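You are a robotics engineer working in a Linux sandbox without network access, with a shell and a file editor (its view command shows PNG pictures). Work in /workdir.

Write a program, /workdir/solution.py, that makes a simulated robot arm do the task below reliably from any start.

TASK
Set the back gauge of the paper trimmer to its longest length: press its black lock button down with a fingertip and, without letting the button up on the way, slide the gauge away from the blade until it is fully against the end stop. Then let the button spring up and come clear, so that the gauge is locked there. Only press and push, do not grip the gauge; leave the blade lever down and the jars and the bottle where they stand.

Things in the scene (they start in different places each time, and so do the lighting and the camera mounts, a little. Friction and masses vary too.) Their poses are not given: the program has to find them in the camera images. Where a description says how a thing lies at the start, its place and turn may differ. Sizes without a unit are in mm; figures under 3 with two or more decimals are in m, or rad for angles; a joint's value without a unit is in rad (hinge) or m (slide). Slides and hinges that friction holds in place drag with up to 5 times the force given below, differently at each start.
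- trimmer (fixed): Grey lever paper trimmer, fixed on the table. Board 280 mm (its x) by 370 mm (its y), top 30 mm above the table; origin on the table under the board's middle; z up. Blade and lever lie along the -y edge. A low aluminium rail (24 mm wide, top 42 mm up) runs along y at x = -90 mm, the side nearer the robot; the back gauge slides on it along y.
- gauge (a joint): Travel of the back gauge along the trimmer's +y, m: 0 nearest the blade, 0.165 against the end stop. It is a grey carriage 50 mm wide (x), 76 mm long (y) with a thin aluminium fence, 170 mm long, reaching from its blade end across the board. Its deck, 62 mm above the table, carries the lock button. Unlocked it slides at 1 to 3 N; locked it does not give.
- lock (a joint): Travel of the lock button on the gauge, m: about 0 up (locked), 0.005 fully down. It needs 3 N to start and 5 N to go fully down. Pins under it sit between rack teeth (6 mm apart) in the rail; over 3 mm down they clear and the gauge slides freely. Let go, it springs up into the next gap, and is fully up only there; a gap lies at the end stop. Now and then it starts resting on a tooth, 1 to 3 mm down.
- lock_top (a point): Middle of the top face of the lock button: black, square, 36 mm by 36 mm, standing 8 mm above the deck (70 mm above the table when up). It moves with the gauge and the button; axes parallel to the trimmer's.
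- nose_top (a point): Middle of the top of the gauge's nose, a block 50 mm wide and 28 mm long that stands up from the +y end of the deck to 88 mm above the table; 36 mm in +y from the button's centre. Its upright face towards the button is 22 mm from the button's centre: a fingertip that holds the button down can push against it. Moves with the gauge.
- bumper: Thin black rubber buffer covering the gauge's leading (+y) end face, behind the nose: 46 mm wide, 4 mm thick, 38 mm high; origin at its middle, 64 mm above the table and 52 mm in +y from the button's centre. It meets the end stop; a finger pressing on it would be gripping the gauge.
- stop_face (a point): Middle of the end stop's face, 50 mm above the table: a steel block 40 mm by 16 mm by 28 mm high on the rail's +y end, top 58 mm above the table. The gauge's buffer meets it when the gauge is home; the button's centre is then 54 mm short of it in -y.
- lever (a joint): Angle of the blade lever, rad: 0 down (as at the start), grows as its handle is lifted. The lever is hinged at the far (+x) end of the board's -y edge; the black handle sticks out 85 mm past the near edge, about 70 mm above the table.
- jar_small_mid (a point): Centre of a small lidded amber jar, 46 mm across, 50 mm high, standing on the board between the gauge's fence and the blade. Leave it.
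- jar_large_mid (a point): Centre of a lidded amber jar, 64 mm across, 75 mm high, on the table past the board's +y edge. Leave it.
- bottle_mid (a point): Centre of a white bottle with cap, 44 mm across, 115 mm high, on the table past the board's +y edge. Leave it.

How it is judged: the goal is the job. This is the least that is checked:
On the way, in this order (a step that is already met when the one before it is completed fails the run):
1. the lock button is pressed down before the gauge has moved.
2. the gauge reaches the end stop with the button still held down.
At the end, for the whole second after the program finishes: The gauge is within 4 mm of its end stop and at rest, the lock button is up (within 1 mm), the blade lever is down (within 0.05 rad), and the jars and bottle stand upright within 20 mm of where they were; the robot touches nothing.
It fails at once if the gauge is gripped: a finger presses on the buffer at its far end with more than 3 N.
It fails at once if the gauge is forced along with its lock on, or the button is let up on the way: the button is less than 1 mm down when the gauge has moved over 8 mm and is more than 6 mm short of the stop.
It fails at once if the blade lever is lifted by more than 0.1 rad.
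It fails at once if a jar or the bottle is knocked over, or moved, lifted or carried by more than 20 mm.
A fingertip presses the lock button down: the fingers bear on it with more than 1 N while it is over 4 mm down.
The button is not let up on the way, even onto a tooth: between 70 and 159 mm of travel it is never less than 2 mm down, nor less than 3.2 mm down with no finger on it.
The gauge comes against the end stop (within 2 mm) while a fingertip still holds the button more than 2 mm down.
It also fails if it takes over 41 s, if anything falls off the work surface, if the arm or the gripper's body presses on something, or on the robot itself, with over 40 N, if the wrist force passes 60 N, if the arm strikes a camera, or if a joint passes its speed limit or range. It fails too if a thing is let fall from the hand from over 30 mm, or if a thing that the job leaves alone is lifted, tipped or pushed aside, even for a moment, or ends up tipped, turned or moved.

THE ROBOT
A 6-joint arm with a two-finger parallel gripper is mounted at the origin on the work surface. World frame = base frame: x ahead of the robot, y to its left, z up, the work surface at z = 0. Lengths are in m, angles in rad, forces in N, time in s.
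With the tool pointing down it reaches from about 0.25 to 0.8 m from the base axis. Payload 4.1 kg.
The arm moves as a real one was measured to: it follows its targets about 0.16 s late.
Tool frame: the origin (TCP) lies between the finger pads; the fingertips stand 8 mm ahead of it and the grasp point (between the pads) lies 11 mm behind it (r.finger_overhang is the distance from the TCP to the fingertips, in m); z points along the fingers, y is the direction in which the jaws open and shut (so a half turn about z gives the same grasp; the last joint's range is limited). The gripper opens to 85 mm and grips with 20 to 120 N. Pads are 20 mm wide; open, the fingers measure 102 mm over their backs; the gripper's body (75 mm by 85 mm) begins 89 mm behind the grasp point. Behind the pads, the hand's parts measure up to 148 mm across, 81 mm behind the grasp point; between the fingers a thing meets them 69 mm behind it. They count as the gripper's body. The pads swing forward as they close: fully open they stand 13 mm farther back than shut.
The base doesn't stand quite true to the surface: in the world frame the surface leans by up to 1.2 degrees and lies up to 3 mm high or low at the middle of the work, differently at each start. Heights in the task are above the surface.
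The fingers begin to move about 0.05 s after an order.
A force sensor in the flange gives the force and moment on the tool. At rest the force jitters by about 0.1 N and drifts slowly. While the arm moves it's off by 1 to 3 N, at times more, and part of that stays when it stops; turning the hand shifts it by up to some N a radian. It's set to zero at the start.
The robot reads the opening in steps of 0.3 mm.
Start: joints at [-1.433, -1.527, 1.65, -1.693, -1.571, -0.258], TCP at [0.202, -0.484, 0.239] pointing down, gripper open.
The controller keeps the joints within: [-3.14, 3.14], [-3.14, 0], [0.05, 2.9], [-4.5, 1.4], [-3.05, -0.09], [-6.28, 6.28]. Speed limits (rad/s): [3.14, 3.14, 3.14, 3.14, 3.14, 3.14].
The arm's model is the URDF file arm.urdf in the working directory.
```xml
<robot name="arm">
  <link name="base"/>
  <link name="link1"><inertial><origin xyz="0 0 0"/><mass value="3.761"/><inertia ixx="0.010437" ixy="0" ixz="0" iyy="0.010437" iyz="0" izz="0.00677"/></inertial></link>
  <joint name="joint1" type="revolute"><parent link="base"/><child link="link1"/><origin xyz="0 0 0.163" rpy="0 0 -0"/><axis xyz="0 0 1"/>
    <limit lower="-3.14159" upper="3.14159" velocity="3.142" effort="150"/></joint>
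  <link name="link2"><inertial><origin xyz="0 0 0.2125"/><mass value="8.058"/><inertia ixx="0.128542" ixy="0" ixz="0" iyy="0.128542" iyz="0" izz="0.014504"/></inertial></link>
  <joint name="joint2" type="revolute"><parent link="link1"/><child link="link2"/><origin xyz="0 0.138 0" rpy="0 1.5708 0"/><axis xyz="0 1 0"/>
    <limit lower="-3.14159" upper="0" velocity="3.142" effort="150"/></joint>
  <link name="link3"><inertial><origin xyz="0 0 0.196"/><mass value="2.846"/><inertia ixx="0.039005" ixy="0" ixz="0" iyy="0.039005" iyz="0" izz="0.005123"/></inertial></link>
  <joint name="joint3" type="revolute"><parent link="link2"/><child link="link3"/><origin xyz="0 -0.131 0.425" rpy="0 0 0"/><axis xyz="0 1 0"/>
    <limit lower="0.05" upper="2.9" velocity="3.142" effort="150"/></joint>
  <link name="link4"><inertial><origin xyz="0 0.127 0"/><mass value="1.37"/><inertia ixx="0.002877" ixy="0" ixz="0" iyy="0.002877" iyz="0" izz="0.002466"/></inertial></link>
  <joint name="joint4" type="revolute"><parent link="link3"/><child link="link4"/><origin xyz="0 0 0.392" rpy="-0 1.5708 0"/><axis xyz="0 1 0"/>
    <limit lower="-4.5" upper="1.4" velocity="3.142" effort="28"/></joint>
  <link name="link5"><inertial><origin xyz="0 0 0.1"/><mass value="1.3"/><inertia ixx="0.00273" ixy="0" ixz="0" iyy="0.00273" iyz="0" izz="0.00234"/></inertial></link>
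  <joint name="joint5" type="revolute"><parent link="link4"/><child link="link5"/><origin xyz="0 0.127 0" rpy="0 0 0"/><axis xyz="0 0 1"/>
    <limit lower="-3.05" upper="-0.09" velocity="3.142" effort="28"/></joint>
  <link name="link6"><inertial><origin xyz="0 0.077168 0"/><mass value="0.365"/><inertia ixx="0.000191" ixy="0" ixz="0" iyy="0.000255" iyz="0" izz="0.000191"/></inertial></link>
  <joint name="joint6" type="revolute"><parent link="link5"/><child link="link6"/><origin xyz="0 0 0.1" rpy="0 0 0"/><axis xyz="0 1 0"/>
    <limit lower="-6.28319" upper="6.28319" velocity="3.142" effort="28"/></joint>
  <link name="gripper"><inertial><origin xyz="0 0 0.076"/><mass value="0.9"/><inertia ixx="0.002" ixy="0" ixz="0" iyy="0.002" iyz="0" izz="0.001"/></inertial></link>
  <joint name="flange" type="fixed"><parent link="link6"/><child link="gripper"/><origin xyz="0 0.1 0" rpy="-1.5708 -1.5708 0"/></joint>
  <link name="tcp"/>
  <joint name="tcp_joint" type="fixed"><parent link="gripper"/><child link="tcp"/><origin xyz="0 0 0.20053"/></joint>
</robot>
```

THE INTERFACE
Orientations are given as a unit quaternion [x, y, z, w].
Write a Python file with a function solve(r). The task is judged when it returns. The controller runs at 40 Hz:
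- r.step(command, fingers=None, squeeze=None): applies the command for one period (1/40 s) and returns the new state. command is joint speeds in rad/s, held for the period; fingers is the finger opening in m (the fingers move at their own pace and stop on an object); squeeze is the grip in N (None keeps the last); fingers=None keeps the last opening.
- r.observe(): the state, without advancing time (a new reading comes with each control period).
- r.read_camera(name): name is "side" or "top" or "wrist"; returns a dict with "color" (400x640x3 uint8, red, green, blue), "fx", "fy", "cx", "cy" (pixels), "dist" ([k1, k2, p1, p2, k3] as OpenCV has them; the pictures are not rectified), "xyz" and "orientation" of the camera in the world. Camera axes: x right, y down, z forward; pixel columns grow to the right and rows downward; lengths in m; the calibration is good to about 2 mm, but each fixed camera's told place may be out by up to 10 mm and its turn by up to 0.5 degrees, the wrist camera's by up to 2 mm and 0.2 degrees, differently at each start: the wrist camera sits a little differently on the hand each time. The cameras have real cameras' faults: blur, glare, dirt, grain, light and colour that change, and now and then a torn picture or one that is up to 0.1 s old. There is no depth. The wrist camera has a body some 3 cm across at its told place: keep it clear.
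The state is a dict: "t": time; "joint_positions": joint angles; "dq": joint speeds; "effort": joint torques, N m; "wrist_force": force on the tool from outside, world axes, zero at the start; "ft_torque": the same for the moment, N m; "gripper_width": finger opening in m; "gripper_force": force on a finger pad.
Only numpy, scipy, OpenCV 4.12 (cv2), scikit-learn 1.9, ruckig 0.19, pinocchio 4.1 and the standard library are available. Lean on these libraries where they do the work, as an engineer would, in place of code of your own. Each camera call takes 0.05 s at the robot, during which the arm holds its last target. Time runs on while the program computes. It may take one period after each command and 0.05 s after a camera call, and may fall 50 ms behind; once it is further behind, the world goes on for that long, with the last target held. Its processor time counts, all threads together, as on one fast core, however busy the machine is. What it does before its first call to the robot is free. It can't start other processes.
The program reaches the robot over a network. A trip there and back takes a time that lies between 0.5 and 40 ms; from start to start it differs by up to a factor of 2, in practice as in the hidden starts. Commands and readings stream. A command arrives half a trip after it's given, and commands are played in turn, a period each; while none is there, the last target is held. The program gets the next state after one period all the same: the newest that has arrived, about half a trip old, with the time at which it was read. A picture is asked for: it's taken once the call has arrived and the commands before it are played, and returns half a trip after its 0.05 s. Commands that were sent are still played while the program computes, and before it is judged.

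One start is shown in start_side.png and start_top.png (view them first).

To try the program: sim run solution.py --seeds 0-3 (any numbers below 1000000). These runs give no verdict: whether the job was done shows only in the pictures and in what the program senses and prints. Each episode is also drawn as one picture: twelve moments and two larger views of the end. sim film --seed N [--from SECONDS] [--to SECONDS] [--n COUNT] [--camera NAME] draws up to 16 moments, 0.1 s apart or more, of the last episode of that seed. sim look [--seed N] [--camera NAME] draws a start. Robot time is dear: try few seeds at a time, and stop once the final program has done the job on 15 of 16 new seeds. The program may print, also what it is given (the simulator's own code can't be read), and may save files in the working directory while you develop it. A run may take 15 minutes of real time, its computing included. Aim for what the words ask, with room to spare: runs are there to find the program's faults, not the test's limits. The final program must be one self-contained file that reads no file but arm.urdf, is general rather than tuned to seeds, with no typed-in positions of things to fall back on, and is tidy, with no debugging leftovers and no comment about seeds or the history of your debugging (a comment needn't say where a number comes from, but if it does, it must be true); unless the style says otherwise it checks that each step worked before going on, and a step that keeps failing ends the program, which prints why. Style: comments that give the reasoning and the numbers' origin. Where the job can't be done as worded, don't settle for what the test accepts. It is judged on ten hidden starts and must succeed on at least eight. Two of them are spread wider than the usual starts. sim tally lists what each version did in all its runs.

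View /workdir/start_side.png

View /workdir/start_top.png

```bash
cd /workdir; ls -la; sim --help; sim run --help; sim look --help; sim film --help; nproc
```

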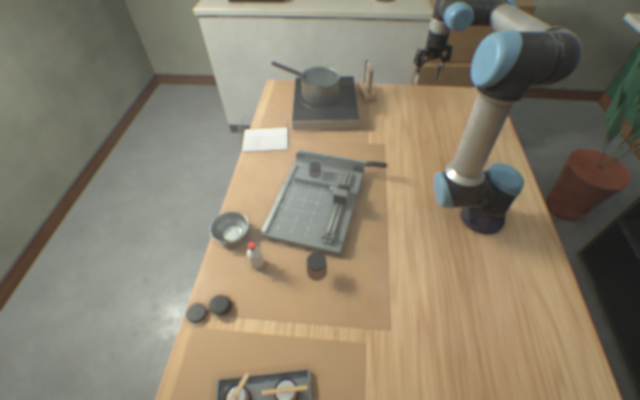

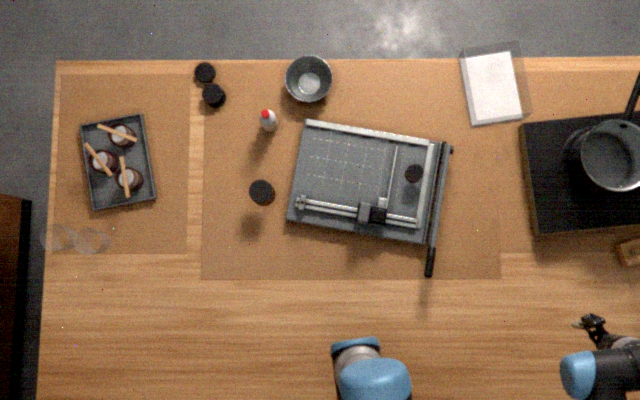

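```text
total 712
drwxr-xr-x  3 agent agent   4096 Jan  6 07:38 .
drwxr-xr-x 23 root  root    4096 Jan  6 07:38 ..
-rw-r--r--  1 agent agent   2854 Jan  1  1970 arm.urdf
drwxr-xr-x  2 agent agent   4096 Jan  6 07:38 pics
-rw-r--r--  1 agent agent 261006 Jan  1  1970 start_side.png
-rw-r--r--  1 agent agent 446775 Jan  1  1970 start_top.png
usage: sim [-h] {run,look,film,tally} ...

positional arguments:
  {run,look,film,tally}

options:
  -h, --help            show this help message and exit
usage: sim run [-h] [--seeds SEEDS] [--film] program

positional arguments:
  program

options:
  -h, --help     show this help message and exit
  --seeds SEEDS
  --film
usage: sim look [-h] [--seed SEED] [--camera CAMERA]

options:
  -h, --help       show this help message and exit
  --seed SEED
  --camera CAMERA
usage: sim film [-h] [--seed SEED] [--from START] [--to STOP] [--n N]
                [--camera CAMERA]

options:
  -h, --help       show this help message and exit
  --seed SEED
  --from START
  --to STOP
  --n N
  --camera CAMERA
4
```

```bash
cd /workdir; for s in 1 2 3; do sim look --seed $s; done; sim look --seed 1 --camera wrist; ls pics; sim tally; which python python3; python3 -c "import cv2,pinocchio,ruckig,matplotlib;print('ok')"
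```

```text
picture: /workdir/pics/look_1.png
picture: /workdir/pics/look_2.png
picture: /workdir/pics/look_3.png
picture: /workdir/pics/look_4.png
look_1.png
look_2.png
look_3.png
look_4.png
no runs yet
/bin/python
/bin/python3
Traceback (most recent call last):
  File "<string>", line 1, in <module>
    import cv2,pinocchio,ruckig,matplotlib;print('ok')
    ^^^^^^^^^^^^^^^^^^^^^^^^^^^^^^^^^^^^^^
ModuleNotFoundError: No module named 'matplotlib'
```

View /workdir/pics/look_1.png

View /workdir/pics/look_2.png

View /workdir/pics/look_3.png

View /workdir/pics/look_4.png

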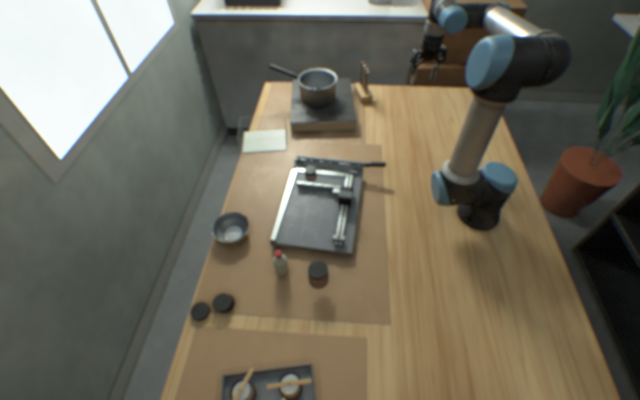

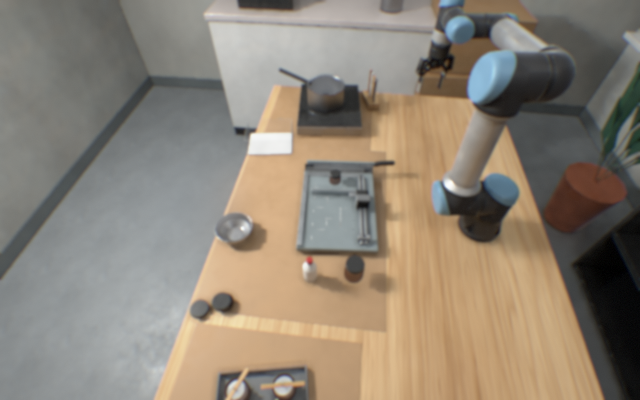

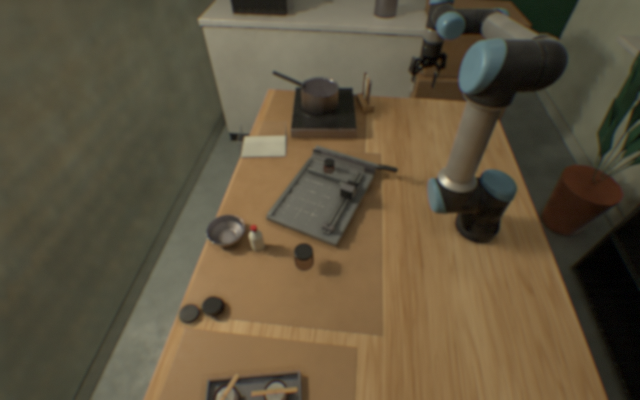

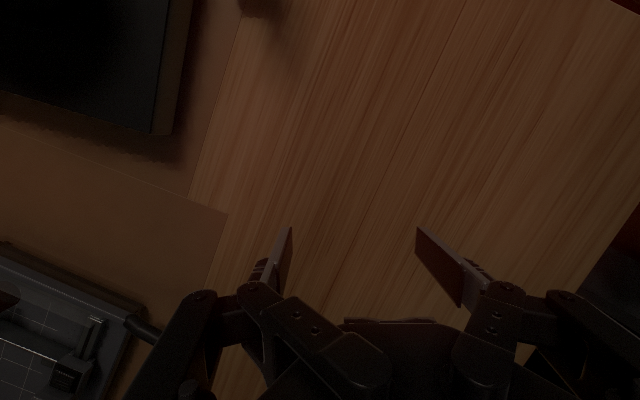

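```bash
cd /workdir; mkdir -p data; for s in $(seq 0 15); do p=$(sim look --seed $s --camera top | awk '{print $2}'); cp $p data/looktop_$s.png; done; python3 -c "
import cv2,numpy as np
ims=[cv2.imread(f'data/looktop_{s}.png') for s in range(16)]
print(ims[0].shape)
c=[i[30:330,180:560] for i in ims]
cv2.imwrite('pics/m.png',np.vstack([np.hstack(c[k*4:k*4+4]) for k in range(4)]))"
```

View /workdir/pics/m.png

```text
(400, 640, 3)
```

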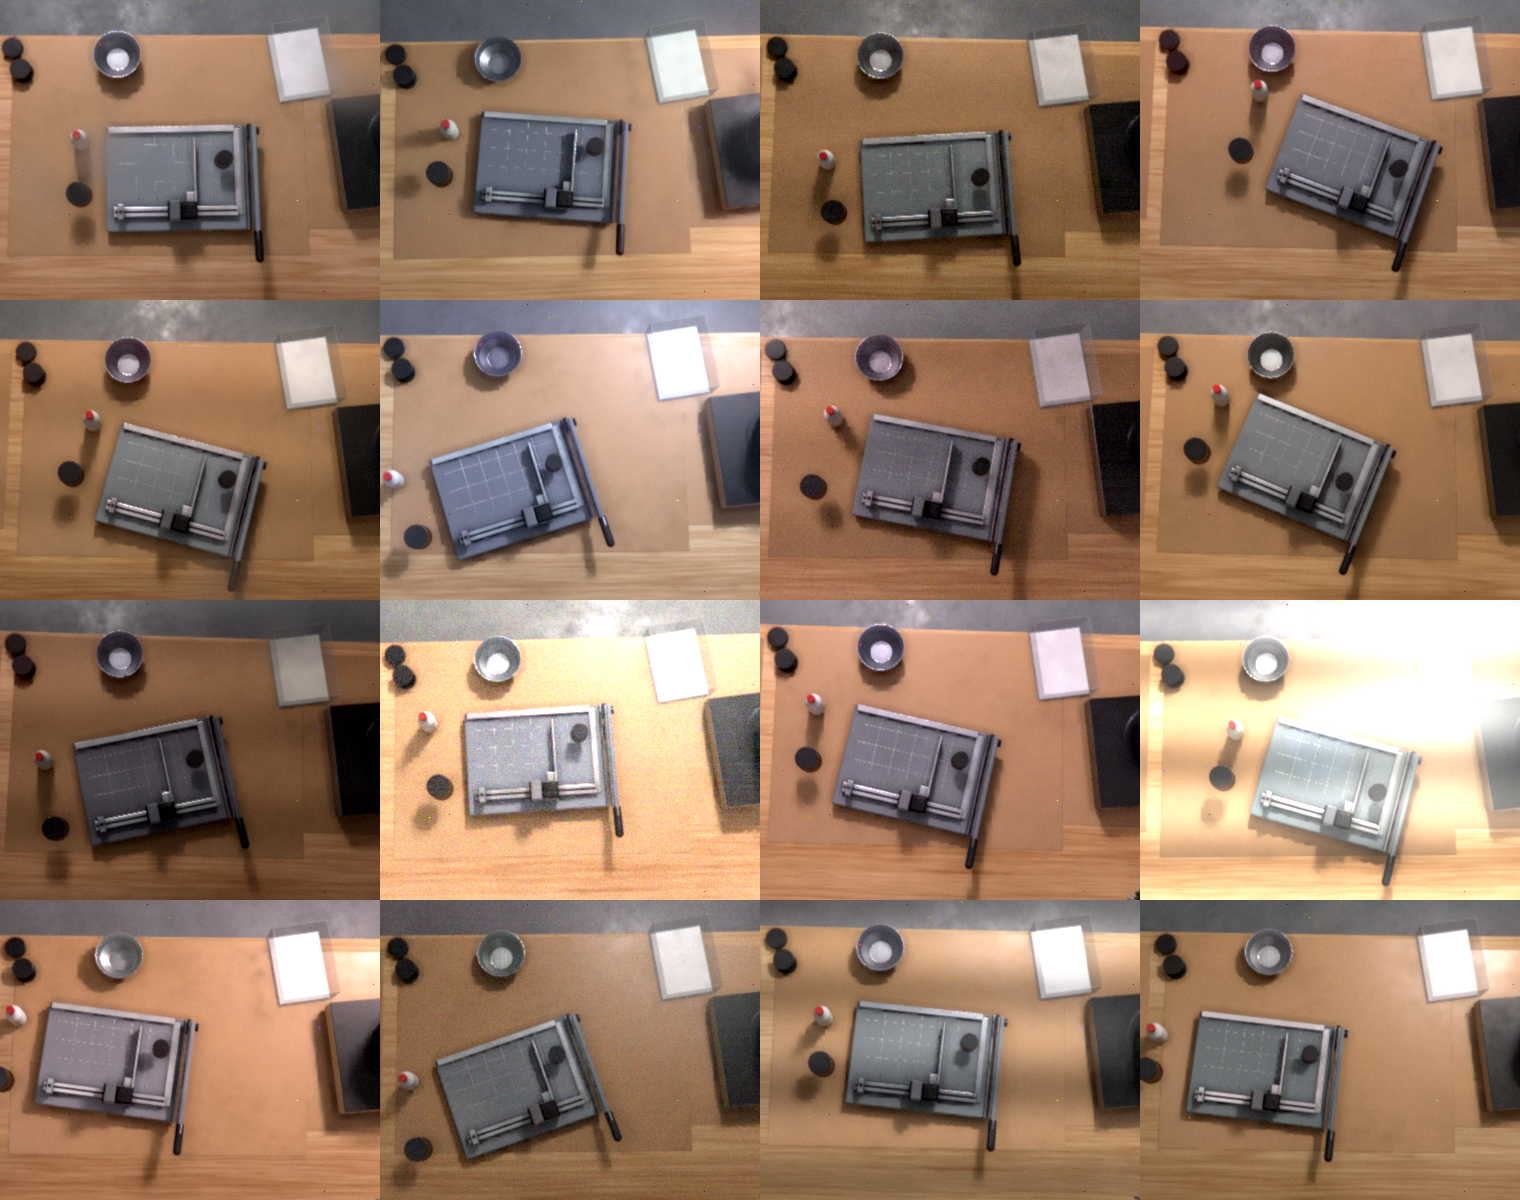

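```bash
cd /workdir; cat > probe.py <<'E'
import numpy as np, pinocchio as pin, pickle, time, os
from scipy.spatial.transform import Rotation as Rot
m=pin.buildModelFromUrdf('arm.urdf'); d=m.createData(); F=m.getFrameId('tcp')
def fk(q):
    pin.framesForwardKinematics(m,d,np.array(q)); return d.oMf[F].copy()
def ik(p,R,q):
    q=np.array(q)
    for i in range(100):
        T=fk(q); e=np.r_[p-T.translation,pin.log3(R@T.rotation.T)]
        J=pin.computeFrameJacobian(m,d,q,F,pin.LOCAL_WORLD_ALIGNED)
        dq=np.linalg.solve(J,e); q=q+dq*min(1,0.3/np.abs(dq).max())
        if np.abs(e).max()<1e-7:break
    return q
def solve(r):
    s=r.observe(); print(s, r.finger_overhang, [a for a in dir(r) if a[0]!='_'])
    q=np.array(s['joint_positions']); T=fk(q); print(T)
    out=[]
    for n in ('top','side','wrist'):
        c=r.read_camera(n); print(n,{k:v for k,v in c.items() if k!='color'}); out.append((n,c,q))
    Rc=Rot.from_quat(c['orientation']).as_matrix()
    print('cam in tool',T.rotation.T@(np.array(c['xyz'])-T.translation),T.rotation.T@Rc)
    def go(q1,D):
        nonlocal q
        n=int(D*40);q0=q.copy()
        for i in range(1,n+1):
            u=i/n;qq=q0+(q1-q0)*(10*u**3-15*u**4+6*u**5); s=r.step((qq-q)*40,fingers=0.0); q=qq
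        for i in range(16): s=r.step(np.zeros(6))
        print(s['t'],np.array(s['joint_positions'])-q,s['wrist_force'],s['gripper_width'],q)
        return s
    for p,yaw,D in (([.45,0,.30],0,2.5),([.45,0,.18],0,1),([.45,0,.25],np.pi/2,1.5),([.45,0,.25],np.pi,1.5)):
        R=Rot.from_euler('z',yaw).as_matrix()@np.diag([1,-1,-1.])
        s=go(ik(np.array(p),R,q),D)
        out.append(('wrist',r.read_camera('wrist'),np.array(s['joint_positions'])))
    pickle.dump(out,open('data/probe.pkl','wb'))
E
sim run probe.py --seeds 0; python3 -c "
import pickle,cv2,numpy as np
o=pickle.load(open('data/probe.pkl','rb'))
i=[x[1]['color'][...,::-1] for x in o[3:]]
cv2.imwrite('pics/m.png',np.vstack([np.hstack(i[:2]),np.hstack(i[2:])]))"
```

View /workdir/pics/m.png

```text
seed 0: ran (9.75 s)
  peaks (forces smoothed over 0.04 s; joint_speed as a share of its limit): {'wrist_N': 0.77, 'joint_speed': 0.6}
  printed:
    {'t': 0.0, 'joint_positions': array([-1.433124, -1.527108,  1.649652, -1.693188, -1.5708  , -0.258168]), 'dq': array([ 0.00138112, -0.00034679, -0.00195895, -0.00076739, -0.00170137,
           -0.00032285]), 'effort': array([-1.96081994e-01, -2.43619529e+01, -2.30109494e+01, -2.53985573e+00,
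           -2.12951113e-04,  1.60311076e-03]), 'wrist_force': array([0., 0., 0.]), 'ft_torque': array([-6.12561329e-05, -8.61893360e-04,  5.21368257e-04]), 'gripper_force': 0.0, 'gripper_width': 0.085362} 0.008 ['MotionError', 'finger_overhang', 'observe', 'read_camera', 'step']
      R =
        0.385587    -0.922671 -2.89408e-05
       -0.922671    -0.385587  0.000156242
    -0.000155319  -3.3542e-05           -1
      p =  0.202389 -0.484383   0.23913
    
    top {'fx': 604.5, 'fy': 604.5, 'cx': 332.2, 'cy': 199.0, 'dist': array([0.0327, 0.    , 0.    , 0.    , 0.    ]), 'xyz': array([0.3481997 , 0.0314929 , 1.62519913]), 'orientation': array([-0.70151382,  0.70920973, -0.0459096 ,  0.05284162])}
    side {'fx': 333.7142857142857, 'fy': 333.7142857142857, 'cx': 323.5, 'cy': 205.7857142857143, 'dist': array([-0.0309,  0.    ,  0.    ,  0.    ,  0.    ]), 'xyz': array([0.49933159, 0.75609471, 0.96866966]), 'orientation': array([-0.05458931,  0.94232363, -0.33005128,  0.01059919])}
    wrist {'fx': 268.5133333333333, 'fy': 268.5133333333333, 'cx': 319.5, 'cy': 199.5, 'dist': array([0., 0., 0., 0., 0.]), 'xyz': array([ 0.25250175, -0.53880716,  0.41968341]), 'orientation': array([-0.19493261,  0.97363222,  0.11621989, -0.02311943])}
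    cam in tool [ 0.06951015 -0.02525864 -0.18056346] [[-6.80303777e-04 -9.71953260e-01 -2.35173125e-01]
     [ 9.99999736e-01 -6.00781962e-04 -4.09790069e-04]
     [ 2.57009022e-04 -2.35173341e-01  9.71953411e-01]]
    3.05 [-2.32009996e-05  2.01017506e-05 -6.76923605e-05 -2.18299867e-05
      2.88202248e-05  8.11257972e-05] [-7.04951193 -3.25019708 -0.51967822] 0.0 [-0.3023648  -1.7173041   1.67370769 -1.52720617 -1.57079282 -0.30236113]
    4.5 [ 4.87990004e-05  5.19422199e-05 -1.82645541e-04  4.92827246e-05
     -3.11797752e-05  5.71257972e-05] [-6.9983235  -2.92155395 -0.33743754] 0.0 [-0.3023648  -1.68437194  1.95482665 -1.84125728 -1.57079282 -0.30236113]
    6.45 [ 4.77281159e-05 -2.96526494e-05 -2.51440418e-05 -8.90366749e-05
      9.42059286e-06  2.80381704e-04] [ -5.03033129 -12.31531993  -0.7444702 ] 0.0 [-0.30236373 -1.71486635  1.79931714 -1.65525096 -1.57079742 -1.87315638]
    8.4 [ 2.31664648e-05  7.17981275e-06 -2.70242243e-05 -1.13885873e-05
      4.78333667e-05  3.00146851e-04] [  4.32078135 -10.62887278  -0.19397584] 0.0 [-0.30236317 -1.71486718  1.79931902 -1.65525661 -1.57079983 -3.44395215]
seed 0 drawn, picture: /workdir/pics/film_1_0.png
1 run
```

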